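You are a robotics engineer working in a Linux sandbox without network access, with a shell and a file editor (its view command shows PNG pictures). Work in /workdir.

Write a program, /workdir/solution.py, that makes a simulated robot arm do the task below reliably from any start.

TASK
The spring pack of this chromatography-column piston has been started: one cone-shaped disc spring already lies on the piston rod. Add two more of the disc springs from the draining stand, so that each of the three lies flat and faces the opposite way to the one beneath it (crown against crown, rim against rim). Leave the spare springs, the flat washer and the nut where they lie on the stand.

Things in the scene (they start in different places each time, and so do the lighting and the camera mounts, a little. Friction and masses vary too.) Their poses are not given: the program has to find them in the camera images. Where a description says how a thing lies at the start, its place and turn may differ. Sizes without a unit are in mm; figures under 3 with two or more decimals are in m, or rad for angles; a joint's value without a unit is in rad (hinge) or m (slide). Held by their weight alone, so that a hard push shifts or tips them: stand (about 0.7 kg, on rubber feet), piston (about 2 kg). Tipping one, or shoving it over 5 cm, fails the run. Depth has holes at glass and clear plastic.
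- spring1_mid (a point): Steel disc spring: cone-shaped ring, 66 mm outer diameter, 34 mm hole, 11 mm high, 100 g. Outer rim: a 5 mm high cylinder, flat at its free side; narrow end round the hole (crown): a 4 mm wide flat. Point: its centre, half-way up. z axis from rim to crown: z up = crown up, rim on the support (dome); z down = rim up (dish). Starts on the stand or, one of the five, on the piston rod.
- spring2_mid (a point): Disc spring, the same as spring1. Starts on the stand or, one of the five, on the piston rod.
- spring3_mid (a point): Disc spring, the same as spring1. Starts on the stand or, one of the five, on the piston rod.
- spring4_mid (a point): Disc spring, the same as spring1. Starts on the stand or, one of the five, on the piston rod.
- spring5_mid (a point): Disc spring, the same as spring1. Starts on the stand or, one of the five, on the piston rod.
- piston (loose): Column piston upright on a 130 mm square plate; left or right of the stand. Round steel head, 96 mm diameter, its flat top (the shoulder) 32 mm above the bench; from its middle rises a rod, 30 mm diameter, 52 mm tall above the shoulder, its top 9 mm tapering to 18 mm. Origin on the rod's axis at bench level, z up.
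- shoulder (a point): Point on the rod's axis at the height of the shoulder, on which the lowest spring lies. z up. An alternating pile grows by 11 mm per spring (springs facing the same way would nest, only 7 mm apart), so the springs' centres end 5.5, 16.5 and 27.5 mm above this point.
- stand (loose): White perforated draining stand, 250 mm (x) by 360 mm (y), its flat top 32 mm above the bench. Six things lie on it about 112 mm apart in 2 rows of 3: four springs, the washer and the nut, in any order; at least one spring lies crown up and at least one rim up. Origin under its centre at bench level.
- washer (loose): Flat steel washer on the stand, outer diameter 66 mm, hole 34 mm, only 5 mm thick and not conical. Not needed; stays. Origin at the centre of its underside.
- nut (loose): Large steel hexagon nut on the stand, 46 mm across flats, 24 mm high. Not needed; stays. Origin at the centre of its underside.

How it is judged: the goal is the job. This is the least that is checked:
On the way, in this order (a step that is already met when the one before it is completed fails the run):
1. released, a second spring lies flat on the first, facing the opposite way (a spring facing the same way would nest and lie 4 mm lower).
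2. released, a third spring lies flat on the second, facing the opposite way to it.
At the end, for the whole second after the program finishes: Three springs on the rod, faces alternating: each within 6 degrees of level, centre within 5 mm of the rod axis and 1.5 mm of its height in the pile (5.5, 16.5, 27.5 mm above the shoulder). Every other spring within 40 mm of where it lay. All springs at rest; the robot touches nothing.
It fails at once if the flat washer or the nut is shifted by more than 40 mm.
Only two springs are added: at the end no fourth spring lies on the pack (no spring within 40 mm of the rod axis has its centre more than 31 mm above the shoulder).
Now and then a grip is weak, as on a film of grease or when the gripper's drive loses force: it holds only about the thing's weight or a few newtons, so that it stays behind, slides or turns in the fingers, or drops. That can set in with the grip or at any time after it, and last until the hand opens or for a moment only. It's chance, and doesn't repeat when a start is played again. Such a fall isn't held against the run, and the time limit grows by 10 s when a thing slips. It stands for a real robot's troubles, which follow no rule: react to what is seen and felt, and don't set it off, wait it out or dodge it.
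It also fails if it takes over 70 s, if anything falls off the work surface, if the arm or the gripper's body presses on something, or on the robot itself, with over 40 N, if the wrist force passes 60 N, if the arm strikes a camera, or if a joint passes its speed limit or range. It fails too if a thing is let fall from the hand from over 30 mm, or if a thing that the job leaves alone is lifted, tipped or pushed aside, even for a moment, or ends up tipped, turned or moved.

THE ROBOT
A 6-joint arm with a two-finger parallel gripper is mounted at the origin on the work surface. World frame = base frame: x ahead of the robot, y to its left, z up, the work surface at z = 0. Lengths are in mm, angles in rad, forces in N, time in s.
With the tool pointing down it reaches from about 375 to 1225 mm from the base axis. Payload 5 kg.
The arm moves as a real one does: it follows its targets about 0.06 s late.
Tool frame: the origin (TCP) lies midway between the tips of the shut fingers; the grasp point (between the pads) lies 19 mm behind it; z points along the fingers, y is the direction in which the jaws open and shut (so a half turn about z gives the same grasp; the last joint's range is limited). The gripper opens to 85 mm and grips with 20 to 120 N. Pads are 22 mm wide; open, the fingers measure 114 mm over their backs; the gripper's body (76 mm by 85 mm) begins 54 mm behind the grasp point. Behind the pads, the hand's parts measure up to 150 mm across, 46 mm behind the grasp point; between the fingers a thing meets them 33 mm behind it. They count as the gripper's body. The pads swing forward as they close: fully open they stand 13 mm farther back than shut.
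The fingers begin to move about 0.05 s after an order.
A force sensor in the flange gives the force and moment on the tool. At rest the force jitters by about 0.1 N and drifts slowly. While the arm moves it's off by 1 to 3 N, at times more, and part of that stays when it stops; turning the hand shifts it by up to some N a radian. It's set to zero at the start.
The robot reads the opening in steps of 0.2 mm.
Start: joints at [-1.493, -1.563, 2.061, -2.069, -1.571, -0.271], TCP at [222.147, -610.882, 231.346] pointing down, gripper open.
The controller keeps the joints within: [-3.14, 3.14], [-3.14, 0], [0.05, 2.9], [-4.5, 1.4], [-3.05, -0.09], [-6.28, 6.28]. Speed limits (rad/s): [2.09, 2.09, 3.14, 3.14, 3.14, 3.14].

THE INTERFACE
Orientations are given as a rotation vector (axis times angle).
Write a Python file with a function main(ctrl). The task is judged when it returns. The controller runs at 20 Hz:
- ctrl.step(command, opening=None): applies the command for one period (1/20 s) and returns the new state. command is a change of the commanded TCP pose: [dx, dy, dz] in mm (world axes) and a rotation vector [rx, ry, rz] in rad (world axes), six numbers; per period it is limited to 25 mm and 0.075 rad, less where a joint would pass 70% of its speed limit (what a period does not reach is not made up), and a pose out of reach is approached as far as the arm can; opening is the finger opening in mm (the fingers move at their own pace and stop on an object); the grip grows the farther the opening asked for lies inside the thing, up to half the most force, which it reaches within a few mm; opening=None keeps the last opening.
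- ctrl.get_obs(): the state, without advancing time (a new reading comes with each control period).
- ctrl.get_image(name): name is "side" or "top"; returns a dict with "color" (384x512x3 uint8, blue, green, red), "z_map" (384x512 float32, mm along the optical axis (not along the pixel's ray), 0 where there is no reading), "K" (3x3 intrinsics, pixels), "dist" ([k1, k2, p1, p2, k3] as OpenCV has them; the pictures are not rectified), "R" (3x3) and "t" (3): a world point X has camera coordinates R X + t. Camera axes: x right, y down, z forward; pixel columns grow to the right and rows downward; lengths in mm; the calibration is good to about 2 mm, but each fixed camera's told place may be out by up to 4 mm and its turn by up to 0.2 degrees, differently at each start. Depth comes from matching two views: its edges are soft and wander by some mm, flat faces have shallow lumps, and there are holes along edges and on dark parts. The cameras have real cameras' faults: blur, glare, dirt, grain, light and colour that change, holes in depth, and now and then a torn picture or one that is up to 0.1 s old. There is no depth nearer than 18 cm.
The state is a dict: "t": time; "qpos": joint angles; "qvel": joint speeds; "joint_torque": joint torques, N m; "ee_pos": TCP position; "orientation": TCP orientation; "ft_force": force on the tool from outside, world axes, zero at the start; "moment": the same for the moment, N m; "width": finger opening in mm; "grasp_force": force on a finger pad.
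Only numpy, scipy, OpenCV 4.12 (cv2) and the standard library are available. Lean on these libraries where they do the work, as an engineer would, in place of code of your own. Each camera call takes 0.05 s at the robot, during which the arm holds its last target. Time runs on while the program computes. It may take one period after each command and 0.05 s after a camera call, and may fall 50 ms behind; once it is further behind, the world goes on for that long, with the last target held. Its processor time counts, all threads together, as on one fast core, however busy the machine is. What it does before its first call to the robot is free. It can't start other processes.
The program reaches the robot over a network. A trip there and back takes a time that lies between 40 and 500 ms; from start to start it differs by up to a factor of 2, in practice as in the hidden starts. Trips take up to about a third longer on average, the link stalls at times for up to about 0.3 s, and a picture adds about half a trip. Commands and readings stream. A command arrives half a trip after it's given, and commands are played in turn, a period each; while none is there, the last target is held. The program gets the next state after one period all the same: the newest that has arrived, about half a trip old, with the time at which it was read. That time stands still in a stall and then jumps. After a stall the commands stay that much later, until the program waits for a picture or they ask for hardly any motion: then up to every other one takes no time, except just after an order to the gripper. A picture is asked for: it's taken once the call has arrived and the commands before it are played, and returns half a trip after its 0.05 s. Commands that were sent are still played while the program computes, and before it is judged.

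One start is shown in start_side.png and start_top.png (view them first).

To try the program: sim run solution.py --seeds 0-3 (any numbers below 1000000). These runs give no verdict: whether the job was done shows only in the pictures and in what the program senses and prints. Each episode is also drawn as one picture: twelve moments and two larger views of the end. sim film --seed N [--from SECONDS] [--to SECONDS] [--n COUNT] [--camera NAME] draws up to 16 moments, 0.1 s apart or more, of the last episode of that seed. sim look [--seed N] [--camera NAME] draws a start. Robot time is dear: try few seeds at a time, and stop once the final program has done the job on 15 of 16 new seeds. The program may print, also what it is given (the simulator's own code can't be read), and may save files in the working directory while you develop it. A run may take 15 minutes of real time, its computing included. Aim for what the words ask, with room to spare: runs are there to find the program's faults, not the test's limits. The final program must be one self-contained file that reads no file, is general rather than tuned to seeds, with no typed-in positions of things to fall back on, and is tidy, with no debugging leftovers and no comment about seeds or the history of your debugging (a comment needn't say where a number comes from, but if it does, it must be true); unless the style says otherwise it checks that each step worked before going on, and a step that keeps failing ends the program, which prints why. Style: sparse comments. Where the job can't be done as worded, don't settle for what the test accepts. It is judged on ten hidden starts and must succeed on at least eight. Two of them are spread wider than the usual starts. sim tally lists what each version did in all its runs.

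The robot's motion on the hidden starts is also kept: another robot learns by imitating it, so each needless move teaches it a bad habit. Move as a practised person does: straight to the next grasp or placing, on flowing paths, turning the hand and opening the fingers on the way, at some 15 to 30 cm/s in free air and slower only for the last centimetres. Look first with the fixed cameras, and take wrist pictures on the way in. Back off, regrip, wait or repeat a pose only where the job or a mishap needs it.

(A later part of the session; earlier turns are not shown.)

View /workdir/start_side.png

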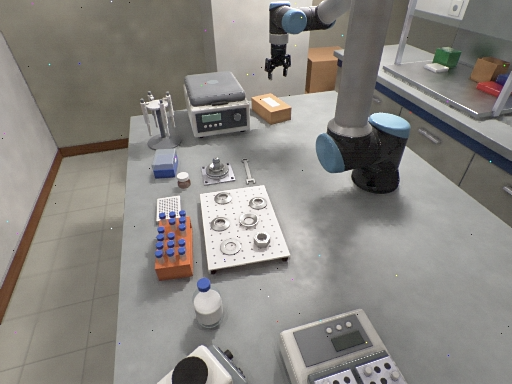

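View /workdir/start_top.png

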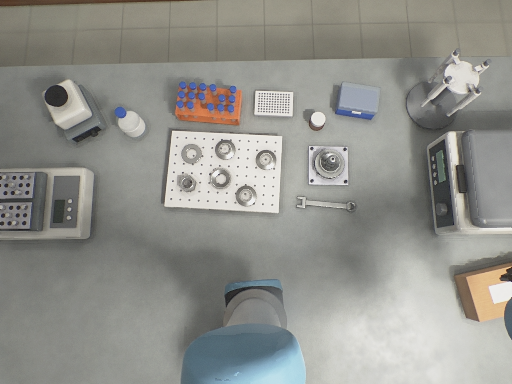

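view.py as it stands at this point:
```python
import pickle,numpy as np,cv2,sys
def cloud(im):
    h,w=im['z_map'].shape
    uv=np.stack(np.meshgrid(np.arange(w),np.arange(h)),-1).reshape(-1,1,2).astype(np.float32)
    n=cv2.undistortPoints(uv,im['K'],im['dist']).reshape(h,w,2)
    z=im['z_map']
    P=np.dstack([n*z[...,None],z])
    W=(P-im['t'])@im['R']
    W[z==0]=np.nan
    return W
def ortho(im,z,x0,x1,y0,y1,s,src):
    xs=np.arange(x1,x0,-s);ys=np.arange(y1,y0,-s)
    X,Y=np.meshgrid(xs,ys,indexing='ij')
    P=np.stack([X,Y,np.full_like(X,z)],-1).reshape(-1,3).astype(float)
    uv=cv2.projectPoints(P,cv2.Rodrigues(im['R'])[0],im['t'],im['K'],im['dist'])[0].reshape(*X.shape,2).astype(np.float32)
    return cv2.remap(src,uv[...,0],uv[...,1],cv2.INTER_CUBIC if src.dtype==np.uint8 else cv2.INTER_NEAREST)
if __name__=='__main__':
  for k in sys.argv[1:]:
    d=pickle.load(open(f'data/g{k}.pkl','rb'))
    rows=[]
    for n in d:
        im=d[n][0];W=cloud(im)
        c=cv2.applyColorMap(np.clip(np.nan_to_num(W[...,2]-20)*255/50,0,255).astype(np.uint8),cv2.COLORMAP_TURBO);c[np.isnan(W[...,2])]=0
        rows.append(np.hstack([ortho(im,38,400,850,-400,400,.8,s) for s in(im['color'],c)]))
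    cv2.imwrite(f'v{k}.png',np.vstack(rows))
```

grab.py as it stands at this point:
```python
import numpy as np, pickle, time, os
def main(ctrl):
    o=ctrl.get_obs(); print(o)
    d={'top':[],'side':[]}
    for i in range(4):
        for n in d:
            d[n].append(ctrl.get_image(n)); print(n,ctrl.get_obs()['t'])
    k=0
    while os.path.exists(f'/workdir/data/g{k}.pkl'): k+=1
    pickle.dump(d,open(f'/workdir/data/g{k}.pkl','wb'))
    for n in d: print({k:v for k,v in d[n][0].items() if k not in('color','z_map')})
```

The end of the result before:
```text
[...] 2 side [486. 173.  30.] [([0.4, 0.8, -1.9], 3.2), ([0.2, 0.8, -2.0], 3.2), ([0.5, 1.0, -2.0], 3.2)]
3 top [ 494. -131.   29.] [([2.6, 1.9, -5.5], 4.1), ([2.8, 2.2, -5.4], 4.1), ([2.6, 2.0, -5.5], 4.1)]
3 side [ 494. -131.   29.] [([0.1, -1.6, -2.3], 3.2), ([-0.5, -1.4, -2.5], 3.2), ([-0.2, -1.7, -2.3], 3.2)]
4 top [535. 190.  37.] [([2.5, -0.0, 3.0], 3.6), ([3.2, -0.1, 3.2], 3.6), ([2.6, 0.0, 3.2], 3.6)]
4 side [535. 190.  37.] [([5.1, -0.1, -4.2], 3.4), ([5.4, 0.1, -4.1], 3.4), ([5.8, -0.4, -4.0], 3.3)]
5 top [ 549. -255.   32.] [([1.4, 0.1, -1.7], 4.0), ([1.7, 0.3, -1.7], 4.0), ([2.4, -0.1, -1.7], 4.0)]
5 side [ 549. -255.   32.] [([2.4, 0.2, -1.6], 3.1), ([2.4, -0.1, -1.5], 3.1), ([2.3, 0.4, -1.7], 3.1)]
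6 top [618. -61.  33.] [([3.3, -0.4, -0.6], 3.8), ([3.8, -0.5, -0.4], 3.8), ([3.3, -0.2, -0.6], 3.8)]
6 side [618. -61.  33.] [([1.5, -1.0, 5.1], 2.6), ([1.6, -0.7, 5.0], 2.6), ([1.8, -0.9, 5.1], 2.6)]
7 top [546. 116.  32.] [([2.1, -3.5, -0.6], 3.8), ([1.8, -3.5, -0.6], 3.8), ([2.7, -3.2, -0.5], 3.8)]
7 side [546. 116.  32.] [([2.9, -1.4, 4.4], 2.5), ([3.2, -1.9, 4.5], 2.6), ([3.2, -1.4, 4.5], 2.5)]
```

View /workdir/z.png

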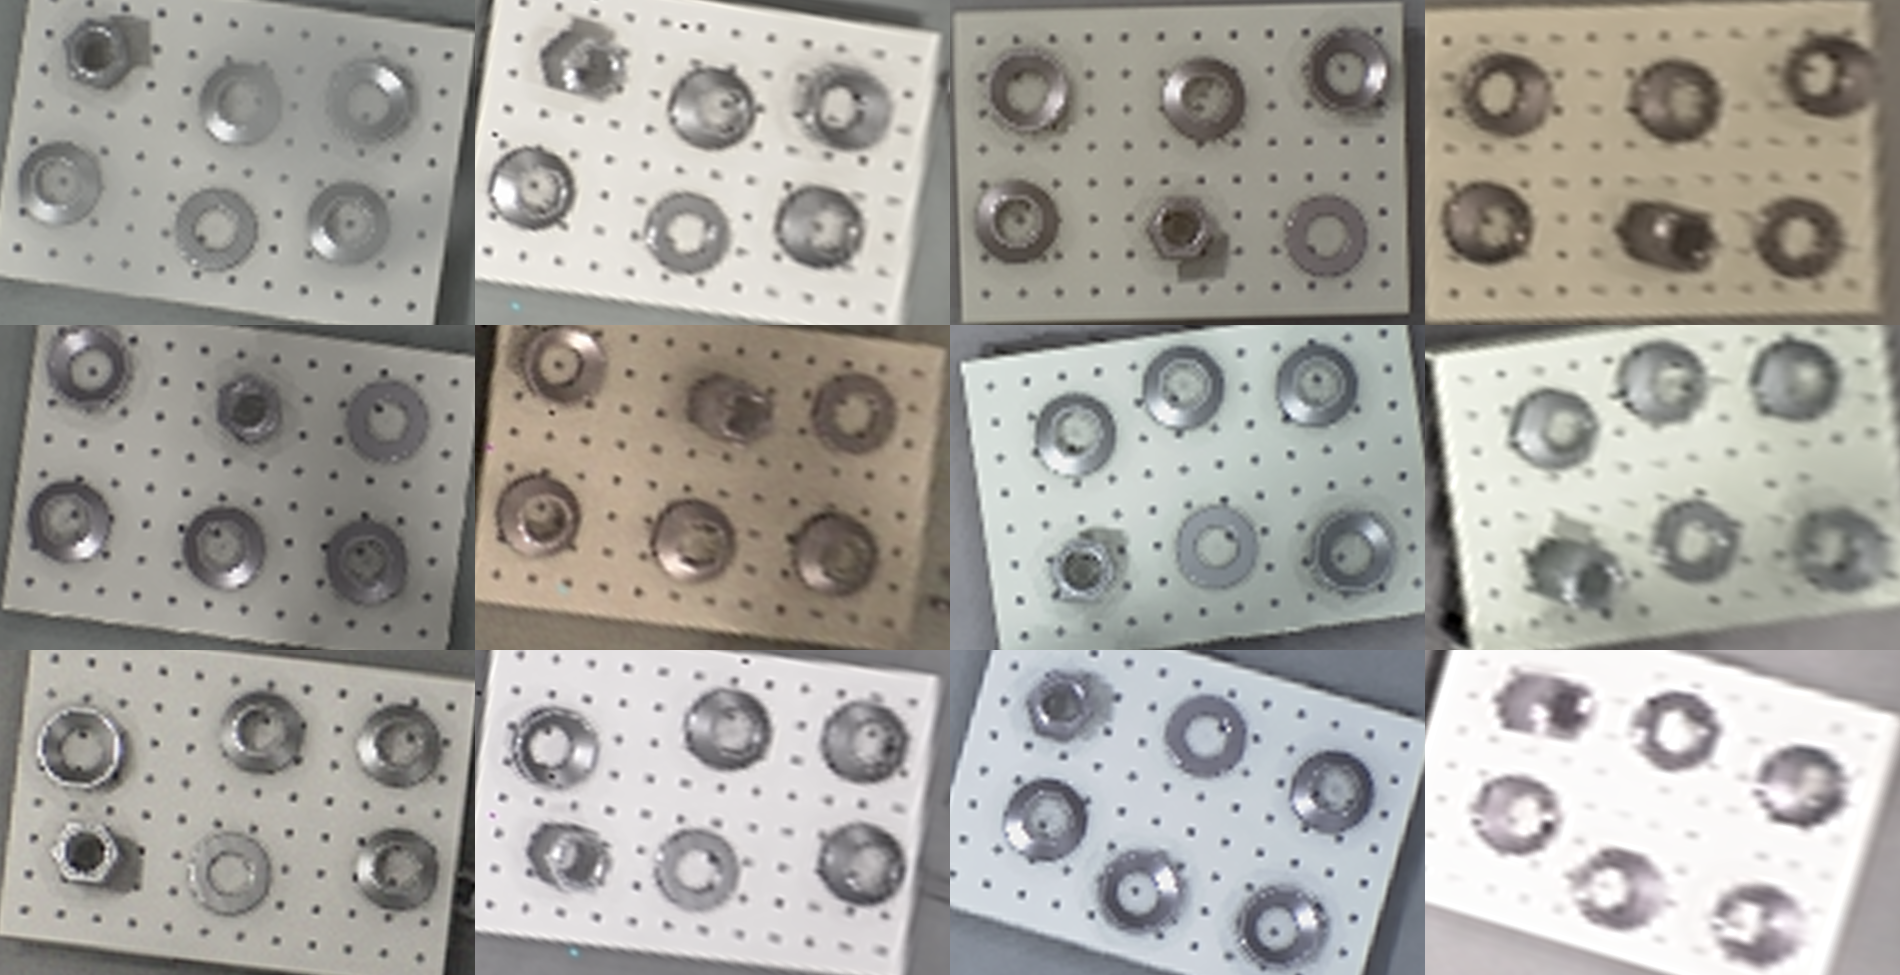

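```bash
cd /workdir; sed -i 's/range(4)/range(3)/' grab.py; sim run grab.py --seeds 8-31 | grep -E "top" | awk 'NR%3==0' | tr '\n' ' '
cat > z3.py <<'E'
from view import *
for k in range(32):
    d=pickle.load(open(f'data/g{k}.pkl','rb'))
    s=''
    for n in d:
        G=np.array([cv2.cvtColor(x['color'],cv2.COLOR_BGR2GRAY) for x in d[n]],np.float32)
        m=G.mean((1,2));G/=m[:,None,None]/m.mean()
        e=np.abs(G-np.median(G,0)).mean(2)
        s+=f"{n} {m.round()} {e.mean(1).round(1)} {e.max(1).round(1)} sharp {np.round([cv2.Laplacian(g,cv2.CV_32F).std() for g in G])}"
    print(k,s)
E
python3 z3.py
```

```text
    top 0.6917     top 0.9167     top 0.8833     top 0.6167     top 0.6667     top 0.825     top 0.6417     top 0.65     top 0.8833     top 0.8583     top 0.75     top 0.6417     top 0.6167     top 0.6667     top 0.5917     top 0.8     top 0.6917     top 0.8     top 0.6417     top 0.675     top 0.8833     top 0.6417     top 0.7333     top 0.6167 0 top [105. 104. 105. 105.] [0.6 0.6 0.6 0.6] [0.7 0.8 0.7 0.7] sharp [18. 18. 18. 18.]side [126. 126. 126. 126.] [0.5 0.5 0.5 0.5] [0.6 0.6 0.6 0.6] sharp [22. 22. 22. 22.]
1 top [97. 98. 98. 98.] [0.9 0.9 0.9 0.9] [1.1 1.1 1.1 1.1] sharp [19. 19. 19. 19.]side [101. 101. 101. 101.] [0.7 0.7 0.7 0.7] [0.9 0.8 0.9 0.9] sharp [17. 17. 17. 17.]
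2 top [96. 97. 98. 97.] [3.  0.9 2.1 0.9] [5.6 1.4 4.  1.2] sharp [19. 19. 18. 19.]side [95. 94. 95. 94.] [3.2 3.1 3.1 3.2] [5.3 4.5 5.  5.7] sharp [26. 26. 26. 26.]
3 top [123. 123. 123. 123.] [0.7 0.7 0.6 0.6] [0.8 0.8 0.7 0.7] sharp [22. 22. 22. 22.]side [138. 139. 139. 138.] [1.8 2.5 2.5 1.9] [2.8 4.9 4.6 2.9] sharp [23. 23. 23. 23.]
4 top [99. 99. 98. 98.] [3.1 3.1 2.9 2.9] [4.5 4.6 4.7 4.5] sharp [29. 30. 30. 30.]side [126. 126. 126. 126.] [0.5 0.5 0.5 0.5] [0.6 0.6 0.6 0.6] sharp [21. 21. 21. 21.]
5 top [131. 130. 132. 132.] [0.6 0.6 0.6 0.6] [0.7 0.7 0.7 0.7] sharp [25. 25. 25. 25.]side [178. 178. 178. 178.] [1.1 1.1 1.1 1.1] [1.7 1.6 1.7 1.9] sharp [26. 26. 26. 26.]
6 top [98. 98. 98. 98.] [0.8 0.7 0.7 0.7] [1.1 1.  0.8 0.8] sharp [21. 21. 21. 21.]side [151. 152. 152. 152.] [2.4 1.4 1.4 2.4] [4.8 2.  2.1 4.7] sharp [23. 23. 23. 23.]
7 top [96. 96. 96. 96.] [3.7 3.9 4.  3.7] [5.7 6.  6.2 6. ] sharp [28. 28. 28. 28.]side [138. 138. 139. 139.] [5.2 5.  6.2 6. ] [ 8.7  8.4 11.9 11.2] sharp [21. 21. 21. 21.]
8 top [177. 180. 176.] [12.9  1.8 12.6] [26.  14.9 27.5] sharp [21. 20. 20.]side [139. 138. 140.] [14.4  2.2 14.3] [28.6 17.1 29.5] sharp [22. 22. 22.]
9 top [93. 93. 94.] [1.9 2.3 5.7] [ 6.8  7.4 14.1] sharp [17. 17. 17.]side [139. 139. 139.] [0.5 0.5 0.5] [0.7 0.7 0.7] sharp [24. 24. 24.]
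10 top [160. 159. 159.] [3.9 3.9 3.9] [5.3 5.1 5.9] sharp [40. 40. 40.]side [126. 126. 126.] [0.4 0.4 1.5] [0.6 0.6 2.6] sharp [20. 20. 20.]
11 top [107. 107. 107.] [0.8 0.8 0.8] [1.  1.1 1. ] sharp [21. 21. 21.]side [97. 98. 98.] [0.9 0.3 0.9] [1.5 0.5 1.4] sharp [16. 16. 16.]
12 top [112. 112. 112.] [0.8 0.8 0.8] [1.1 1.  1. ] sharp [24. 24. 24.]side [108. 108. 107.] [6.1 1.  6. ] [12.   5.8 12. ] sharp [22. 22. 22.]
13 top [105. 108. 107.] [ 4.2  4.8 13.2] [15.2 16.6 29.3] sharp [22. 21. 21.]side [161. 160. 160.] [1.7 1.  0.9] [3.4 2.1 1.8] sharp [23. 23. 23.]
14 top [93. 93. 93.] [2.2 2.2 2.2] [2.9 3.5 3.3] sharp [26. 26. 26.]side [91. 91. 91.] [0.5 0.4 0.4] [0.6 0.6 0.6] sharp [16. 16. 16.]
15 top [97. 97. 98.] [0.7 0.7 0.7] [0.9 1.  0.9] sharp [22. 22. 22.]side [114. 114. 114.] [1.4 0.4 1.4] [2.8 1.2 2.8] sharp [21. 21. 21.]
16 top [108. 108. 108.] [2.2 2.2 2.2] [3.  3.1 3. ] sharp [27. 27. 27.]side [131. 131. 131.] [0.7 0.7 0.7] [1.1 1.2 1. ] sharp [26. 26. 26.]
17 top [151. 152. 150.] [0.9 0.9 0.9] [1.2 1.2 1.3] sharp [25. 25. 25.]side [178. 178. 178.] [0.9 0.9 0.9] [1.2 1.2 1.3] sharp [23. 23. 23.]
18 top [110. 110. 110.] [0.6 0.4 0.6] [0.9 0.6 0.9] sharp [21. 21. 21.]side [122. 122. 121.] [2.3 2.3 2.4] [3.4 4.  3.2] sharp [26. 26. 26.]
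19 top [98. 97. 97.] [0.6 0.5 0.5] [0.7 0.7 0.6] sharp [19. 19. 19.]side [118. 118. 118.] [0.4 0.4 0.4] [0.6 0.5 0.5] sharp [25. 25. 25.]
20 top [112. 114. 110.] [13.4  2.  13. ] [28.2 16.3 26.9] sharp [20. 21. 22.]side [97. 97. 97.] [0.4 0.4 0.4] [0.6 0.6 0.6] sharp [20. 21. 20.]
21 top [105. 107. 106.] [3.8 6.8 0.2] [ 7.1 12.9  2.2] sharp [22. 23. 22.]side [124. 124. 124.] [0.4 0.5 0.5] [0.5 0.8 0.6] sharp [21. 21. 21.]
22 top [96. 95. 96.] [0.8 0.5 0.7] [1.1 0.8 1.1] sharp [22. 22. 22.]side [123. 123. 123.] [2.9 2.9 2.9] [4.1 4.4 4.7] sharp [30. 30. 30.]
23 top [91. 91. 91.] [0.5 0.5 0.5] [0.7 0.7 0.7] sharp [19. 19. 19.]side [126. 125. 125.] [1.4 1.1 1.5] [3.3 2.6 3.3] sharp [23. 23. 23.]
24 top [96. 96. 95.] [0.5 0.5 0.6] [0.6 0.7 0.7] sharp [24. 24. 25.]side [93. 92. 92.] [1.4 1.6 4.3] [4.8 4.8 9.4] sharp [17. 17. 17.]
25 top [91. 91. 91.] [1.8 1.8 1.8] [2.5 2.8 2.8] sharp [23. 23. 23.]side [104. 106. 104.] [4.4 9.5 1.8] [10.6 19.7  8. ] sharp [19. 20. 19.]
26 top [97. 97. 98.] [0.6 0.5 0.6] [0.8 0.7 0.8] sharp [17. 17. 17.]side [187. 187. 188.] [1.5 0.6 0.6] [2.9 1.6 1.5] sharp [26. 26. 26.]
27 top [92. 92. 93.] [2.  0.5 2. ] [4.6 1.7 4.2] sharp [20. 20. 20.]side [126. 127. 127.] [3.6 0.9 3.7] [7.7 3.4 7.8] sharp [22. 22. 22.]
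28 top [88. 88. 87.] [0.6 0.6 0.7] [0.8 0.8 0.8] sharp [18. 18. 18.]side [119. 119. 119.] [0.4 0.4 0.4] [0.5 0.5 0.5] sharp [20. 20. 20.]
29 top [103. 104. 104.] [0.5 0.6 0.5] [0.6 0.7 0.6] sharp [22. 22. 22.]side [126. 124. 123.] [5.7 0.9 5.7] [11.6  5.6 11.6] sharp [16. 16. 16.]
30 top [102.  99. 100.] [1.7 6.1 1.8] [ 5.8 12.9  5.8] sharp [20. 21. 20.]side [115. 115. 115.] [0.4 0.4 0.4] [0.5 0.5 0.5] sharp [22. 22. 22.]
31 top [104. 102. 104.] [2.9 2.8 2.9] [4.2 3.7 4.5] sharp [29. 29. 29.]side [196. 196. 196.] [0.3 0.3 0.3] [0.4 0.4 0.4] sharp [22. 22. 22.]
```

```bash
cd /workdir; cat > per.py <<'E'
import cv2
import numpy as np
from scipy import ndimage, optimize
from scipy.spatial.transform import Rotation

cv2.setNumThreads(1)
STAND_TOP = SHOULDER = 32.0
ROD_TOP = 84.0
CELL = 3.0
X0, X1, Y0, Y1 = 240.0, 900.0, -600.0, 600.0

class Failure(Exception):
    pass

class View:
    """A few frames of one fixed camera merged, its told pose levelled on the bench."""

    def __init__(self, frames):
        f = frames[0]
        self.K, self.dist, self.R = f["K"], f["dist"], f["R"]
        self.eye = -f["R"].T @ f["t"]
        gray = np.array([cv2.cvtColor(g["color"], cv2.COLOR_BGR2GRAY) for g in frames], np.float32)
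        self.gray = np.median(gray, 0)
        z = np.array([g["z_map"] for g in frames])
        count = (z > 0).sum(0)
        v, u = np.nonzero(count)
        local = self.rays(np.c_[u, v]) @ self.R.T * (z.sum(0)[v, u] / count[v, u])[:, None]
        P = local @ self.R + self.eye
        near = (P[:, 0] > X0) & (P[:, 0] < X1) & (P[:, 1] > Y0) & (P[:, 1] < Y1)
        local, P = local[near], P[near]
        A = np.c_[P[::3, :2] - (570, 0), np.ones(len(P[::3]))]
        plane = np.zeros(3)
        for band in (14, 7, 5, 5):
            on = np.abs(P[::3, 2] - A @ plane) < band
            plane = np.linalg.lstsq(A[on], P[::3, 2][on], rcond=None)[0]
        self.plane = plane
        self.R = self.R @ Rotation.from_rotvec([plane[1], -plane[0], 0]).as_matrix()
        P = local @ self.R + self.eye
        self.dz = np.median(P[::3, 2][on])
        P[:, 2] -= self.dz
        self.cloud = P

    def rays(self, uv):
        n = cv2.undistortPoints(np.asarray(uv, np.float64).reshape(-1, 1, 2), self.K, self.dist)[:, 0]
        return np.c_[n, np.ones(len(n))] @ self.R

    def project(self, P):
        P = np.asarray(P, float)
        c = (P - self.eye) @ self.R.T
        x, y = c[..., 0] / c[..., 2], c[..., 1] / c[..., 2]
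        k1, k2, p1, p2, k3 = self.dist
        q = x * x + y * y
        s = 1 + q * (k1 + q * (k2 + q * k3))
        u = x * s + 2 * p1 * x * y + p2 * (q + 2 * x * x)
        v = y * s + p1 * (q + 2 * y * y) + 2 * p2 * x * y
        return np.stack([self.K[0, 0] * u + self.K[0, 2], self.K[1, 1] * v + self.K[1, 2]], -1)

    def on_plane(self, uv, z):
        d = self.rays(uv)
        return (self.eye + d * ((z - self.eye[2]) / d[:, 2:]))[:, :2]

    def sample(self, x, y, z):
        uv = self.project(np.stack(np.broadcast_arrays(x, y, z), -1)).astype(np.float32)
        return cv2.remap(self.gray, uv[..., 0], uv[..., 1], cv2.INTER_CUBIC, borderMode=cv2.BORDER_REPLICATE)

GX, GY = np.meshgrid(np.arange(X0, X1, CELL) + CELL / 2, np.arange(Y0, Y1, CELL) + CELL / 2, indexing="ij")

def height_map(views):
    P = np.vstack([v.cloud for v in views])
    P = P[P[:, 2] < 250]
    i, j = ((P[:, :2] - (X0, Y0)) // CELL).astype(int).T
    ok = (i >= 0) & (i < GX.shape[0]) & (j >= 0) & (j < GX.shape[1])
    k = i[ok] * GX.shape[1] + j[ok]
    total, count = (cv2.GaussianBlur(np.bincount(k, w, GX.size).reshape(GX.shape).astype(np.float32), (0, 0), 0.8)
                    for w in (P[ok, 2], None))
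    return np.where(count > 0.1, total / np.maximum(count, 0.1), np.nan)

def radii(reach, cell=CELL):
    a = np.arange(-round(reach / cell), round(reach / cell) + 1) * cell
    return np.hypot(a[:, None], a)

def ring_mean(img, r0, r1, cell=CELL):
    r = radii(r1, cell)
    k = ((r >= r0) & (r <= r1)).astype(np.float32)
    return cv2.filter2D(img.astype(np.float32), -1, k / k.sum())

def find_stand(H):
    mask = ndimage.binary_opening(ndimage.binary_closing((H > 22) & (H < 58), np.ones((3, 3))), np.ones((7, 7)))
    labels, n = ndimage.label(mask)
    area = np.bincount(labels.ravel())[1:] * CELL ** 2
    mask = labels == 1 + np.argmin(np.abs(area - 250 * 360))
    return cv2.minAreaRect(np.c_[GX[mask], GY[mask]].astype(np.float32))

def find_piston_coarse(H):
    known = np.isfinite(H)
    score = 0
    for r0, r1, lo, hi in ((0, 10, 55, 95), (24, 42, 24, 52), (56, 66, -2, 22), (74, 84, -8, 12)):
        score = score + ring_mean(np.where(known, (H > lo) & (H < hi), 0.4), r0, r1)
    k = np.unravel_index(np.argmax(score), H.shape)
    return np.array([GX[k], GY[k]]), score[k]

def peaks(score, n, apart):
    score = score.copy()
    out = []
    for _ in range(n):
        k = np.unravel_index(np.argmax(score), score.shape)
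        out.append((np.array([GX[k], GY[k]]), score[k]))
        score[np.hypot(GX - GX[k], GY - GY[k]) < apart] = -np.inf
    return out

def in_rect(rect, x, y, margin=0):
    (cx, cy), (a, b), deg = rect
    c, s = np.cos(np.radians(deg)), np.sin(np.radians(deg))
    return (np.abs((x - cx) * c + (y - cy) * s) < a / 2 + margin) & (np.abs((y - cy) * c - (x - cx) * s) < b / 2 + margin)

def find_parts(view, stand):
    g = np.log(np.maximum(view.sample(GX, GY, STAND_TOP + 7), 1))
    inside = in_rect(stand, GX, GY, -8)
    white = np.percentile(g[inside], 65)
    dark = np.where(inside, np.clip(white - g, 0, 0.2), 0)
    score = ring_mean(dark, 17, 31) - ring_mean(dark, 38, 46)
    return peaks(score, 6, 62)

DOME = [(17, 11), (21, 11), (33, 5), (33, 0), (29, 0), (17, 6), (17, 11)]
SHAPES = {
    "dome": DOME,
    "dish": [(r, 11 - z) for r, z in DOME],
    "washer": [(17, 5), (33, 5), (33, 0), (17, 0), (17, 5)],
    "nut": [(15, 24), (24.5, 24), (24.5, 0), (15, 0), (15, 24)],
}
SUB = 3

def fit_shape(view, centre, outlines, reach, search):
    """Ray-casts solids of revolution and fits smooth shading per face. Returns the misfit and centre."""
    c = np.asarray(centre, float)
    a = np.linspace(0, 2 * np.pi, 16)
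    rim = view.project(c + np.stack([reach * np.cos(a), reach * np.sin(a), 0 * a + 5], -1))
    lo, hi = np.floor(rim.min(0)).astype(int) - 2, np.ceil(rim.max(0)).astype(int) + 3
    w, h = hi - lo
    u, v = np.meshgrid((np.arange(w * SUB) + 0.5) / SUB - 0.5 + lo[0], (np.arange(h * SUB) + 0.5) / SUB - 0.5 + lo[1])
    d = view.rays(np.c_[u.ravel(), v.ravel()])
    slope = d[:, :2] / d[:, 2:]
    foot = view.eye[:2] - c[:2] - slope * (view.eye[2] - c[2])
    ss, sf, ff = (slope * slope).sum(1), (slope * foot).sum(1), (foot * foot).sum(1)
    z = np.zeros(len(d)) - 1e-6
    face = np.where(ff < 22 ** 2, 0, 1)
    orders = [0, 1]
    for outline in outlines:
        for (r0, z0), (r1, z1) in zip(outline, outline[1:]):
            if z0 == z1:
                r2 = ss * z0 * z0 + 2 * sf * z0 + ff
                hits = [np.where((r2 >= min(r0, r1) ** 2) & (r2 <= max(r0, r1) ** 2), z0, -1.0)]
            else:
                k = (r1 - r0) / (z1 - z0)
                b = r0 - k * z0
                A, B, C = ss - k * k, sf - k * b, ff - b * b
                with np.errstate(invalid="ignore", divide="ignore"):
                    root = np.sqrt(B * B - A * C)
                    hits = [np.where((t >= min(z0, z1)) & (t <= max(z0, z1)), t, -1.0) for t in ((-B + root) / A, (-B - root) / A)]
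            for t in hits:
                face[t > z] = len(orders)
                z = np.maximum(z, t)
            orders.append(0 if z0 == z1 else 3 if abs(r1 - r0) > 8 else 1)
    p = foot + slope * z[:, None]
    turn = np.arctan2(p[:, 1], p[:, 0])
    waves = [np.ones(len(d))] + [f(n * turn) for n in (1, 2, 3) for f in (np.cos, np.sin)]
    basis = [(face == i) * wave for i, n in enumerate(orders) if (face == i).sum() > 2*SUB * SUB for wave in waves[:2 * n + 1]]
    basis.append((face == 1) * np.exp(-np.maximum(np.sqrt(ff) - 33, 0) / 6))
    basis.append(np.ones(len(d)))
    used = np.hypot(*(foot + slope * 5).T).reshape(h, SUB, w, SUB).mean((1, 3)) < reach
    B = np.array(basis, np.float32).reshape(-1, h, SUB, w, SUB).mean((2, 4))
    B = ndimage.gaussian_filter(B, (0, BLUR, BLUR))[:, used].T
    U, s, _ = np.linalg.svd(B, full_matrices=False)
    U = U[:, s > 0.05]
    v, u = np.nonzero(used)
    img = view.soft
    best = np.zeros(2)
    for step, n in search:
        shifts = best + step * np.stack(np.meshgrid(*[np.arange(-n, n + 1)] * 2), -1).reshape(-1, 2)
        I = cv2.remap(img, (u + lo[0] + shifts[:, :1]).astype(np.float32), (v + lo[1] + shifts[:, 1:]).astype(np.float32), cv2.INTER_CUBIC)
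        cost = np.abs(I - I @ U @ U.T).mean(1)
        best = shifts[np.argmin(cost)]
    return cost.min(), view.on_plane(view.project(c + (0, 0, 5)) + best, c[2] + 5)[0]
BLUR=0.6
E
cat > t1.py <<'E'
from per import *
import pickle,time
def load(k):
    d=pickle.load(open(f'data/g{k}.pkl','rb'))
    V=View(d['top'][:3]),View(d['side'][:3])
    for v in V: v.soft=cv2.GaussianBlur(np.log(v.gray+10),(0,0),0.6)
    return V
if __name__=='__main__':
  tiles=[];res={}
  for k in range(32):
    t=time.process_time()
    top,side=load(k);H=height_map([top,side]);st=find_stand(H);p,s=find_piston_coarse(H);parts=find_parts(top,st)
    print(k,np.round(st[0]),np.round(st[1]),round(st[2]),p,round(s,2),np.round([q[1] for q in parts],3),round(time.process_time()-t,2))
    row=[]
    for c,_ in parts:
        R={n:[fit_shape(v,[*c,32],[o],42,sr) for v,sr in((top,((.5,3),(.15,3))),(side,((.6,5),(.15,3))))] for n,o in SHAPES.items()}
        sc={n:np.log([r[0][0],r[1][0]]) for n,r in R.items()}
        o=sorted(sc,key=lambda n:sc[n].sum());b=o[0]
        print('   ',b,o[1],(sc[o[1]]-sc[b]).round(2),np.exp(sc[b]).round(3),(R[b][0][1]-c).round(1),(R[b][1][1]-R[b][0][1]).round(1))
        a=np.arange(48,-48,-.8)
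        im=np.hstack([v.sample(c[0]+a[:,None],c[1]+a,37) for v in(top,side)]);im=cv2.cvtColor(cv2.normalize(im,None,0,255,cv2.NORM_MINMAX).astype(np.uint8),cv2.COLOR_GRAY2BGR)
        cv2.putText(im,f'{k} {b}',(2,12),0,.45,(0,0,255));row.append(im)
    print(round(time.process_time()-t,2))
    tiles.append(np.hstack(row))
  for i in range(2):cv2.imwrite(f'z{i}.png',np.vstack(tiles[16*i:16*i+16]))
E
OMP_NUM_THREADS=1 python3 t1.py
```

```text
0 [540. 138.] [357. 250.] 82 [ 550.5 -172.5] 4.0 [0.18  0.149 0.14  0.11  0.101 0.073] 0.14
    dome washer [ 0.09 -0.02] [0.031 0.04 ] [ 1.6 -0.5] [-1.   5.4]
    nut dish [ 0.08 -0.02] [0.068 0.076] [-6.3  6.1] [-1.7  1.3]
    dome dish [0.23 0.23] [0.037 0.058] [-4.7  3. ] [-2.4  1.1]
    dome dish [0.22 0.21] [0.039 0.04 ] [-3.7  3.2] [-1.8  0.7]
    dome dish [0.06 0.11] [0.032 0.056] [-1.1  1.6] [-1.6  2. ]
    dish dome [-0.1   0.46] [0.037 0.04 ] [-1.1  3.2] [-7.6  9. ]
0.35
1 [506. -92.] [250. 357.] 1 [502.5 244.5] 4.0 [0.162 0.14  0.138 0.13  0.115 0.096] 0.12
    dome dish [0.36 0.18] [0.052 0.047] [4.7 3.9] [-0.1  5.5]
    dish nut [ 0.11 -0.1 ] [0.08  0.065] [-2.7 -0. ] [9.5 8.9]
    dome dish [0.34 0.36] [0.051 0.032] [3.7 3.7] [-1.3  5. ]
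    dome washer [-0.01  0.05] [0.028 0.033] [ 0.  -0.6] [ 0.2 11.3]
    dish dome [0.44 0.82] [0.045 0.032] [3.7 3.3] [-0.5  6.2]
    dish dome [0.03 0.63] [0.077 0.034] [4.7 6.2] [-1.2  9.5]
0.3
2 [494. 169.] [354. 253.] 83 [ 472.5 -178.5] 4.0 [0.162 0.149 0.132 0.111 0.101 0.093] 0.11
    dome dish [0.31 0.21] [0.058 0.053] [ 0.1 -1.1] [1.6 0.6]
    dish dome [0.43 0.35] [0.047 0.058] [-3.4 -0.5] [1.9 0.3]
    dome dish [0.29 0.24] [0.054 0.048] [-3.3  0.7] [ 3.6 -0.1]
    dome washer [ 0.25 -0.04] [0.039 0.038] [-0.8  1.5] [5.4 4.4]
    nut dish [0.18 0.13] [0.043 0.043] [0.9 3.4] [4.3 1.4]
    dome dish [0.11 0.2 ] [0.074 0.047] [2.6 6.4] [ 4.7 -7.7]
0.33
3 [ 500. -153.] [251. 359.] 7 [508.5 208.5] 4.0 [0.153 0.153 0.139 0.116 0.112 0.064] 0.11
    dome dish [0.45 0.16] [0.046 0.033] [0.5 1.1] [3. 1.]
    dome dish [ 0.42 -0.06] [0.051 0.042] [-1.6  0.7] [4.3 0.4]
    dome dish [0.06 0.05] [0.067 0.054] [0.3 6.1] [ -6.  -20.9]
    dome dish [0.35 0.1 ] [0.046 0.037] [1.8 3.1] [3.5 0.1]
    dish dome [0.   0.08] [0.04  0.036] [-3.2 -0.3] [6.9 5.9]
    dish dome [-0.05  0.06] [0.093 0.046] [1.8 6. ] [1.8 8.3]
0.29
4 [535. 184.] [352. 253.] 83 [ 556.5 -133.5] 4.0 [0.145 0.142 0.137 0.129 0.128 0.11 ] 0.11
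    dome dish [0.13 0.26] [0.07  0.058] [-0.4  0.5] [2. 4.]
    dish nut [0.11 0.01] [0.113 0.074] [0. 0.] [ 5.5 11.8]
    dome dish [0.05 0.01] [0.043 0.041] [-2.9  2.9] [4.4 6.5]
    dome dish [0.28 0.05] [0.064 0.054] [0.5 4.8] [2.7 5. ]
    dish dome [0.17 0.45] [0.079 0.064] [1.2 6.2] [1.4 3.4]
    dome dish [0.16 0.32] [0.081 0.052] [4.4 5.8] [2.7 8.6]
0.32
5 [ 555. -252.] [362. 256.] 73 [469.5 157.5] 4.0 [0.171 0.165 0.163 0.145 0.11  0.1  ] 0.11
    dome washer [ 0.09 -0.05] [0.035 0.044] [-0.4  1.2] [3.9 3.8]
    dome dish [0.43 0.22] [0.056 0.035] [-0.4  2.8] [ 0.8 -0.8]
    dome nut [0.17 0.2 ] [0.058 0.048] [5.7 5.6] [ -6.5 -20.5]
    dish dome [0.33 0.59] [0.053 0.029] [0.8 3.1] [ 2.5 -0.5]
    dome dish [0.3  0.14] [0.063 0.043] [ 4.  -4.4] [2.6 2.4]
    dish dome [0.3  0.42] [0.061 0.032] [-0.3  3.2] [1.9 0.4]
0.28
6 [622. -62.] [359. 254.] 86 [640.5 283.5] 4.0 [0.155 0.133 0.111 0.098 0.087 0.086] 0.11
    dome dish [0.34 0.22] [0.055 0.04 ] [2.9 0.8] [5.  2.8]
    dome dish [0.04 0.09] [0.081 0.051] [-3.8  4.4] [ 13.8 -18.2]
    dish dome [0.16 0.05] [0.071 0.051] [ 6.5 -0.4] [7.  4.1]
    dome dish [0.03 0.16] [0.078 0.03 ] [5.7 6.7] [8.2 5.2]
    dish dome [0.31 0.78] [0.064 0.028] [2.5 2.3] [6.2 2.4]
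    dome dish [0.07 0.03] [0.053 0.039] [6.2 4. ] [8.5 5.9]
0.31
7 [548. 117.] [349. 249.] 88 [ 574.5 -208.5] 4.0 [0.179 0.156 0.147 0.099 0.096 0.071] 0.12
    washer dome [-0.07  0.26] [0.029 0.022] [0.5 0. ] [0.6 0.3]
    dome dish [0.38 0.3 ] [0.05  0.033] [-3.7 -0.1] [0.2 1. ]
    dome dish [0.27 0.32] [0.047 0.041] [-2.8  3.1] [1.  0.4]
    dome dish [0.16 0.09] [0.063 0.047] [5.1 6.2] [ 7.6 -4.7]
    dish dome [0.36 0.31] [0.053 0.048] [-4.5 -0.6] [-0.2  0.3]
    dish dome [-0.02  0.08] [0.082 0.049] [-5.9  3.6] [2.  7.4]
0.36
8 [592.  99.] [353. 255.] 83 [ 595.5 -223.5] 4.0 [0.134 0.127 0.117 0.117 0.085 0.079] 0.11
    dome dish [0.06 0.06] [0.029 0.032] [2.  2.9] [ 7.1 -0.3]
    dish dome [0.43 0.47] [0.032 0.033] [-2.8 -0.7] [ 4.8 -6.4]
    dome dish [0.15 0.29] [0.034 0.044] [-1.5 -3.5] [ 6.  -4.7]
    dome dish [0.28 0.25] [0.033 0.047] [3.3 1.9] [ 6.2 -4. ]
    nut dish [0.36 0.06] [0.026 0.043] [2.4 5.6] [ 7.1 -3.3]
    dome dish [ 0.04 -0.01] [0.053 0.047] [-0.2  3.7] [10.3 -5. ]
0.34
9 [578. 137.] [248. 355.] 5 [ 610.5 -223.5] 4.0 [0.114 0.112 0.108 0.108 0.105 0.097] 0.12
    dish dome [0.34 0.36] [0.048 0.052] [-2.7 -2.9] [-1.2 -0.3]
    dome dish [0.12 0.49] [0.066 0.041] [-6.2 -6.1] [-5.1 -0. ]
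    nut dish [-0.16  0.4 ] [0.071 0.059] [-3.5 -6.3] [-0.1 -3. ]
    dome dish [0.28 0.18] [0.05  0.044] [-0.4 -3.7] [-1.9  0.1]
    dish dome [-0.01  0.06] [0.108 0.09 ] [3.1 3.8] [  1.5 -19.3]
    dish washer [0.12 0.1 ] [0.037 0.033] [ 6.6 -3. ] [-2.7  1. ]
0.36
10 [ 573. -139.] [248. 357.] 4 [580.5 178.5] 3.99 [0.176 0.161 0.158 0.141 0.139 0.122] 0.12
    dome washer [0.07 0.01] [0.025 0.034] [-1.2  0.6] [2.3 9.4]
    dome dish [0.02 0.03] [0.07  0.055] [2.4 6.1] [ -8.9 -17.2]
    dome dish [0.38 0.28] [0.043 0.033] [0.1 2.8] [-0.6  3.5]
    dome dish [0.34 0.16] [0.046 0.028] [-0.3  3.7] [0.8 3.6]
    dome dish [0.43 0.09] [0.036 0.033] [-1.1  2.7] [1.  4.2]
    dish dome [0.39 0.37] [0.043 0.029] [-2.1  1.3] [2.1 4.7]
0.32
11 [548. 154.] [358. 251.] 84 [ 520.5 -184.5] 4.0 [0.166 0.148 0.135 0.126 0.108 0.104] 0.12
    washer dome [-0.04  0.19] [0.038 0.024] [-1.1 -0.1] [0.1 6.8]
    dome nut [0.08 0.01] [0.059 0.043] [-3.3 -0.2] [1.7 2. ]
    dome dish [0.37 0.14] [0.06 0.05] [-1.7  1.5] [0.3 7.7]
    dish dome [0.34 0.26] [0.054 0.053] [-0.6  2.7] [-0.4  5.8]
    dome dish [0.47 0.21] [0.054 0.028] [0.4 3.7] [1.7 7.6]
    dish dome [0.44 0.65] [0.052 0.027] [-1.7  3.1] [0.6 6.5]
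0.35
12 [ 418. -254.] [361. 251.] 85 [409.5 118.5] 4.0 [0.148 0.119 0.108 0.103 0.09  0.067] 0.12
    dome dish [0.07 0.44] [0.071 0.025] [ 2.1 -2.8] [6.1 0.5]
    dish dome [0.15 0.23] [0.085 0.032] [ 2.  -6.2] [16.8 31.1]
    dome dish [0.28 0.32] [0.062 0.045] [-0.6 -3.1] [ 5.  -0.7]
    dish dome [0.12 0.01] [0.084 0.052] [-6.   0.1] [16.5 17.8]
    dome dish [ 0.06 -0.01] [0.078 0.046] [ 3.2 -0.1] [-23.2 -19.7]
    washer dish [-0.03  0.04] [0.069 0.026] [-3.7  3.8] [ 10.6 -19.3]
0.32
13 [ 652. -121.] [253. 356.] 6 [661.5 214.5] 4.0 [0.145 0.142 0.125 0.115 0.081 0.049] 0.12
    dish dome [0.29 0.34] [0.051 0.032] [ 4.5 -3.7] [ 3.1 -2.9]
    dome dish [0.17 0.14] [0.048 0.029] [ 2.2 -3.2] [ 3.1 -3.2]
    dish nut [-0.07  0.21] [0.094 0.039] [-0.5 -1. ] [ 8.4 23.6]
    dome dish [0.12 0.11] [0.053 0.031] [ 1.5 -2.1] [ 3.7 -4.6]
    dome dish [0.08 0.12] [0.053 0.03 ] [ 5.1 -2.2] [ 3.2 -3.3]
    dome dish [-0.01  0.19] [0.064 0.04 ] [3.3 3.3] [  4.7 -17.1]
0.32
14 [ 457. -264.] [357. 251.] 86 [502.5  70.5] 4.0 [0.185 0.147 0.12  0.118 0.115 0.089] 0.11
    washer dome [0.03 0.02] [0.039 0.039] [0.  2.7] [ 0.6 -2.9]
    dish dome [-0.12  0.13] [0.066 0.055] [3.2 5.1] [-0.7 -1.3]
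    dish dome [ 0.31 -0.06] [0.058 0.04 ] [0.  2.7] [ 0.9 -1.7]
    dome dish [0.27 0.12] [0.056 0.03 ] [2.1 1.9] [ 1.8 -2.9]
    dome dish [0.11 0.16] [0.096 0.034] [4.5 5.9] [-0.9  4.6]
    dome dish [0.06 0.29] [0.087 0.03 ] [0.1 6.1] [0.7 4.9]
0.3
15 [485. 109.] [356. 250.] 82 [ 478.5 -259.5] 4.0 [0.12  0.118 0.109 0.102 0.092 0.065] 0.11
    dome dish [0.31 0.3 ] [0.055 0.045] [ 2.9 -6.2] [-2.  4.]
    nut dome [-0.03  0.07] [0.067 0.063] [ 6.3 -5.8] [0.3 4.3]
    dome dish [0.03 0.2 ] [0.088 0.049] [ 3.3 -6.1] [-2.2 -1.9]
    dish dome [0.38 0.08] [0.052 0.038] [ 3.3 -2.7] [-3.5  4.5]
    dish dome [0.31 0.28] [0.064 0.05 ] [ 6.3 -5.1] [0.3 3.6]
    dish dome [0.08 0.05] [0.034 0.033] [ 3.3 -2.6] [-2.1  5.4]
0.34
16 [ 521. -287.] [362. 251.] 87 [517.5  76.5] 4.0 [0.152 0.145 0.144 0.141 0.13  0.127] 0.12
    dome dish [ 0.37 -0.11] [0.055 0.04 ] [ 0.4 -4.2] [ 5.  -6.7]
    dome dish [0.16 0.15] [0.055 0.043] [ 3.  -3.4] [ 5.3 -4.8]
    dome dish [0.26 0.19] [0.052 0.042] [-3.1 -2.7] [ 5.4 -4.4]
    washer dish [-0.08  0.14] [0.043 0.018] [1.4 2.2] [ 3.4 -7.3]
    dish dome [0.35 0.33] [0.048 0.041] [ 0.9 -2. ] [ 5.7 -3.3]
    dish dome [0.14 0.39] [0.06 0.05] [1.6 5.4] [10.6  8.8]
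0.32
17 [ 500. -130.] [361. 250.] 83 [463.5 217.5] 4.0 [0.15  0.143 0.134 0.113 0.086 0.06 ] 0.12
    dish dome [0.47 0.35] [0.033 0.021] [-2.1  0. ] [0.5 1.6]
    dome dish [0.71 0.07] [0.029 0.028] [-4.4 -1.5] [0.9 3.7]
    dome dish [0.48 0.07] [0.031 0.025] [-1.7  2.2] [0.7 4.3]
    dome dish [-0.02  0.16] [0.03  0.028] [0. 0.] [2.  6.8]
    dome dish [0.06 0.01] [0.073 0.033] [6.4 3.4] [-18.5   1.8]
    dome dish [0.12 0.  ] [0.083 0.045] [2.5 3.2] [2.  8.1]
0.32
18 [535. 158.] [350. 250.] 88 [ 496.5 -169.5] 4.0 [0.184 0.169 0.128 0.123 0.118 0.104] 0.12
    dish dome [-0.07  0.13] [0.045 0.038] [0.4 3.2] [1.9 1.7]
    nut dish [-0.03  0.11] [0.082 0.05 ] [ 2.8 -5.5] [-2.8  5.5]
    dome dish [0.33 0.2 ] [0.053 0.041] [2.  3.6] [ 1.7 -2.9]
    dome dish [0.2  0.11] [0.074 0.055] [-0.   1.1] [ 2.2 -2.4]
    dish dome [0.28 0.33] [0.061 0.051] [0.6 1.6] [ 2.1 -3.6]
    dish dome [0.2  0.53] [0.067 0.035] [-1.2  1.6] [ 0.5 -3.9]
0.36
19 [613. -85.] [356. 254.] 83 [616.5 268.5] 4.0 [0.171 0.154 0.133 0.123 0.115 0.096] 0.12
    washer dish [-0.05  0.06] [0.034 0.02 ] [ 0.  -4.3] [ 1.2 -5.6]
    nut dish [-0.01  0.16] [0.08  0.043] [-3.3  3.3] [10.9 19.4]
    dome dish [0.12 0.27] [0.053 0.038] [-1.7 -4.4] [ 1.  -8.7]
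    dome dish [0.29 0.51] [0.06  0.042] [-1.1 -2.6] [ 1.6 -4.8]
    dome dish [0.35 0.3 ] [0.059 0.057] [-2.2 -2.8] [ 1.3 -5.8]
    dish dome [0.22 0.4 ] [0.056 0.047] [ 2.2 -1.2] [ 0.8 -5.2]
0.33
20 [ 501. -124.] [354. 249.] 90 [490.5 235.5] 4.0 [0.165 0.156 0.129 0.124 0.123 0.09 ] 0.12
    dome dish [-0.04  0.05] [0.028 0.029] [ 2.2 -2.8] [2.9 6.2]
    dome dish [0.43 0.12] [0.048 0.049] [-3.7 -1.5] [-0.1 -2.4]
    dome dish [0.23 0.19] [0.043 0.037] [-0.5  3.2] [ 1.2 -1. ]
    dish dome [0.32 0.32] [0.055 0.051] [ 1.7 -0.5] [-0.5 -1.7]
    dish nut [0.02 0.04] [0.056 0.051] [-0.   3.2] [ 9.3 15. ]
    dome dish [0.12 0.17] [0.076 0.039] [-6.4 -6.1] [-2.9 -1. ]
0.32
21 [592. -76.] [252. 357.] 2 [589.5 232.5] 3.98 [0.126 0.096 0.086 0.081 0.076 0.068] 0.12
    dish dome [0.23 0.38] [0.071 0.048] [6.3 4.1] [2.1 3.1]
    dish dome [0.25 0.53] [0.066 0.037] [2.7 1.7] [3.1 3. ]
    dome washer [ 0.23 -0.19] [0.044 0.041] [ 6.6 -1.3] [3.3 7.7]
    dome dish [0.2 0.2] [0.071 0.044] [-6.  -5.6] [2.1 1.8]
    dome dish [0.1  0.13] [0.113 0.059] [5.9 6.2] [ -4.1 -17.4]
    dome dish [0.12 0.05] [0.088 0.065] [-2.8 -6.2] [18.3 13.9]
0.33
22 [617.  56.] [356. 251.] 83 [ 610.5 -268.5] 4.0 [0.147 0.127 0.124 0.113 0.113 0.073] 0.12
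    dome dish [ 0.48 -0.02] [0.046 0.053] [ 6.1 -0.5] [-3.7  2.9]
    dish dome [0.46 0.54] [0.054 0.045] [3.6 3.8] [-3.5  1.7]
    dome dish [0.27 0.18] [0.049 0.045] [2.9 3.9] [-2.9  2.7]
    dish dome [0.02 0.52] [0.086 0.042] [ 6.1 -1.4] [1.2 2.1]
    dish nut [0.09 0.01] [0.095 0.065] [ 3.3 -0.6] [4.6 3.2]
    dome washer [0.06 0.07] [0.059 0.032] [ 2.1 -3.6] [ 5.2 23.8]
0.34
23 [591. 119.] [356. 252.] 84 [ 592.5 -208.5] 4.0 [0.149 0.137 0.135 0.124 0.105 0.083] 0.12
    dome dish [-0.05  0.11] [0.039 0.038] [ 3.5 -2.7] [1.1 4.9]
    dish dome [ 0.02 -0.01] [0.072 0.075] [-2.7 -2.8] [-3.2 -9.4]
    dish dome [0.32 0.33] [0.045 0.048] [ 4.  -2.1] [2.5 0.9]
    dome dish [0.28 0.25] [0.046 0.045] [ 3.8 -1.9] [2.6 0.7]
    dome dish [0.22 0.21] [0.066 0.056] [ 6.5 -5.9] [3.  1.1]
    dish dome [0.32 0.27] [0.047 0.054] [ 3.5 -4.7] [0.2 0.5]
0.34
24 [648. -74.] [252. 361.] 17 [451.5 211.5] 4.0 [0.16  0.158 0.145 0.113 0.113 0.087] 0.11
    washer dome [0.06 0.17] [0.031 0.036] [ 4.7 -2.8] [ 2.8 -2.6]
    nut dish [-0.01  0.22] [0.089 0.049] [1.5 6.4] [ 3.7 -1.5]
    dome dish [0.3  0.25] [0.052 0.037] [0.9 3.8] [ 4.  -4.3]
    dome dish [0.03 0.1 ] [0.092 0.035] [3.2 6.3] [2.5 3.1]
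    dish dome [0.3  0.41] [0.062 0.038] [2.1 2.8] [ 2.6 -4.2]
    dish dome [0.03 0.54] [0.083 0.037] [3.2 6.3] [  3.7 -22.8]
0.32
25 [574. 145.] [353. 250.] 88 [ 565.5 -184.5] 4.0 [0.165 0.146 0.135 0.124 0.095 0.095] 0.11
    dish washer [0.02 0.  ] [0.033 0.041] [ 0.5 -0. ] [-0.3  2.2]
    nut dome [ 0.08 -0.  ] [0.07  0.074] [ 4.9 -6. ] [ 0.5 -1.4]
    dome dish [0.29 0.19] [0.05  0.053] [ 1.1 -2.8] [ 0.9 -1.4]
    dome dish [0.36 0.28] [0.044 0.058] [ 2.1 -3.7] [ 0.1 -0.5]
    dish dome [0.51 0.41] [0.04  0.051] [ 3.7 -3.3] [-2.  -4.1]
    dish dome [0.39 0.25] [0.055 0.069] [-2.6  6.3] [-1.5 -0.2]
0.34
26 [609.  82.] [252. 355.] 4 [ 625.5 -244.5] 4.0 [0.175 0.161 0.159 0.145 0.096 0.093] 0.11
    washer dome [-0.05  0.19] [0.037 0.015] [2.9 0.1] [4.9 2.4]
    dome dish [0.46 0.12] [0.047 0.037] [-1.7 -0.7] [6.2 4. ]
    dome nut [ 0.17 -0.  ] [0.06  0.045] [2.2 6.4] [ -5.2 -15.3]
    dome dish [0.4  0.39] [0.047 0.022] [-0.1  3.2] [5.1 1.7]
    dish dome [0.08 0.03] [0.069 0.046] [5.8 6.3] [12.2 10.9]
    dome dish [0.07 0.43] [0.09 0.03] [-4.   2.8] [-5.4 18.7]
0.33
27 [ 560. -143.] [359. 248.] 87 [544.5 178.5] 4.0 [0.14  0.13  0.099 0.097 0.091 0.07 ] 0.12
    dome dish [0.19 0.11] [0.062 0.035] [ 2.9 -1.1] [-1.   1.7]
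    dome dish [0.37 0.02] [0.065 0.04 ] [ 6.4 -3.7] [1.  1.8]
    dish dome [0.04 0.04] [0.089 0.043] [-0.6 -1.1] [ -8.2 -11.3]
    dish dome [0.11 0.45] [0.084 0.033] [6.6 0.4] [0.4 3.7]
    dish dome [0.17 0.6 ] [0.073 0.024] [ 6.4 -0. ] [0.6 3.6]
    dish washer [ 0.11 -0.09] [0.061 0.037] [2.1 3.3] [8.2 3.9]
0.32
28 [563. 159.] [349. 253.] 82 [ 514.5 -199.5] 4.0 [0.127 0.116 0.113 0.109 0.088 0.086] 0.12
    dish dome [0.03 0.07] [0.031 0.031] [ 6. -2.] [-0.5  5.6]
    nut dish [0.08 0.14] [0.081 0.052] [ 6.4 -6. ] [3.7 0.3]
    dome dish [0.22 0.27] [0.071 0.046] [-0.6  5.9] [1.9 0.5]
    dome dish [0.07 0.16] [0.097 0.049] [ 3.8 -6.1] [ 3.1 -5. ]
    dish dome [0.28 0.33] [0.074 0.04 ] [ 6.4 -6.1] [4.7 1.2]
    dish dome [0.31 0.28] [0.067 0.041] [ 3.4 -6.2] [ 0.8 -1.5]
0.35
29 [544. 274.] [250. 352.] 9 [ 526.5 -133.5] 4.0 [0.131 0.122 0.117 0.117 0.108 0.074] 0.11
    dish dome [0.43 0.49] [0.062 0.034] [6.5 6.5] [1.6 1.4]
    dome dish [0.26 0.4 ] [0.055 0.029] [3.7 3.3] [-0.5  1.6]
    dome dish [0.31 0.21] [0.055 0.029] [4.2 0.1] [-0.3  1.2]
    nut dish [0.   0.07] [0.127 0.035] [-3.3 -0.1] [ 8.5 11.8]
    dish dome [0.26 0.24] [0.064 0.033] [5.6 6.3] [1.3 5.1]
    dish washer [ 0.09 -0.03] [0.061 0.028] [6.2 0. ] [ 8.1 12.6]
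0.36
30 [487. 181.] [252. 350.] 2 [ 517.5 -136.5] 4.0 [0.146 0.14  0.123 0.114 0.11  0.099] 0.12
    dome dish [0.55 0.21] [0.055 0.045] [ 0.  -3.1] [ 9.6 -0.7]
    nut dome [-0.02  0.08] [0.068 0.066] [ 2.1 -5.2] [8.7 1. ]
    dome dish [0.06 0.39] [0.089 0.041] [ 0.  -6.2] [ 8.2 -5.1]
    dome dish [0.38 0.47] [0.06  0.042] [-0.5  5.1] [8.7 0.3]
    dish dome [0.07 0.  ] [0.044 0.047] [ 2.7 -0.3] [8.5 1.1]
    dish dome [0.34 0.34] [0.06  0.046] [-0.4 -5.6] [ 7.3 -0.4]
0.35
31 [ 499. -240.] [361. 250.] 85 [643.5 190.5] 4.0 [0.151 0.127 0.125 0.121 0.101 0.099] 0.11
    dome dish [0.32 0.17] [0.055 0.013] [-3.1  1. ] [-6.1 -2.5]
    dish dome [0.35 0.31] [0.045 0.011] [-2.6  0.8] [-4.2 -0.3]
    dome dish [0.21 0.21] [0.053 0.021] [-0.8 -2.7] [-2.7  0.5]
    dome dish [-0.04  0.07] [0.065 0.012] [-6.4 -5.2] [ 1.8 25.9]
    dish dome [-0.01  0.36] [0.075 0.018] [-7.1 -5.3] [16.7  4.3]
    dome dish [0.03 0.04] [0.034 0.023] [-0.2 -6.4] [-1.8  6.8]
0.3
```

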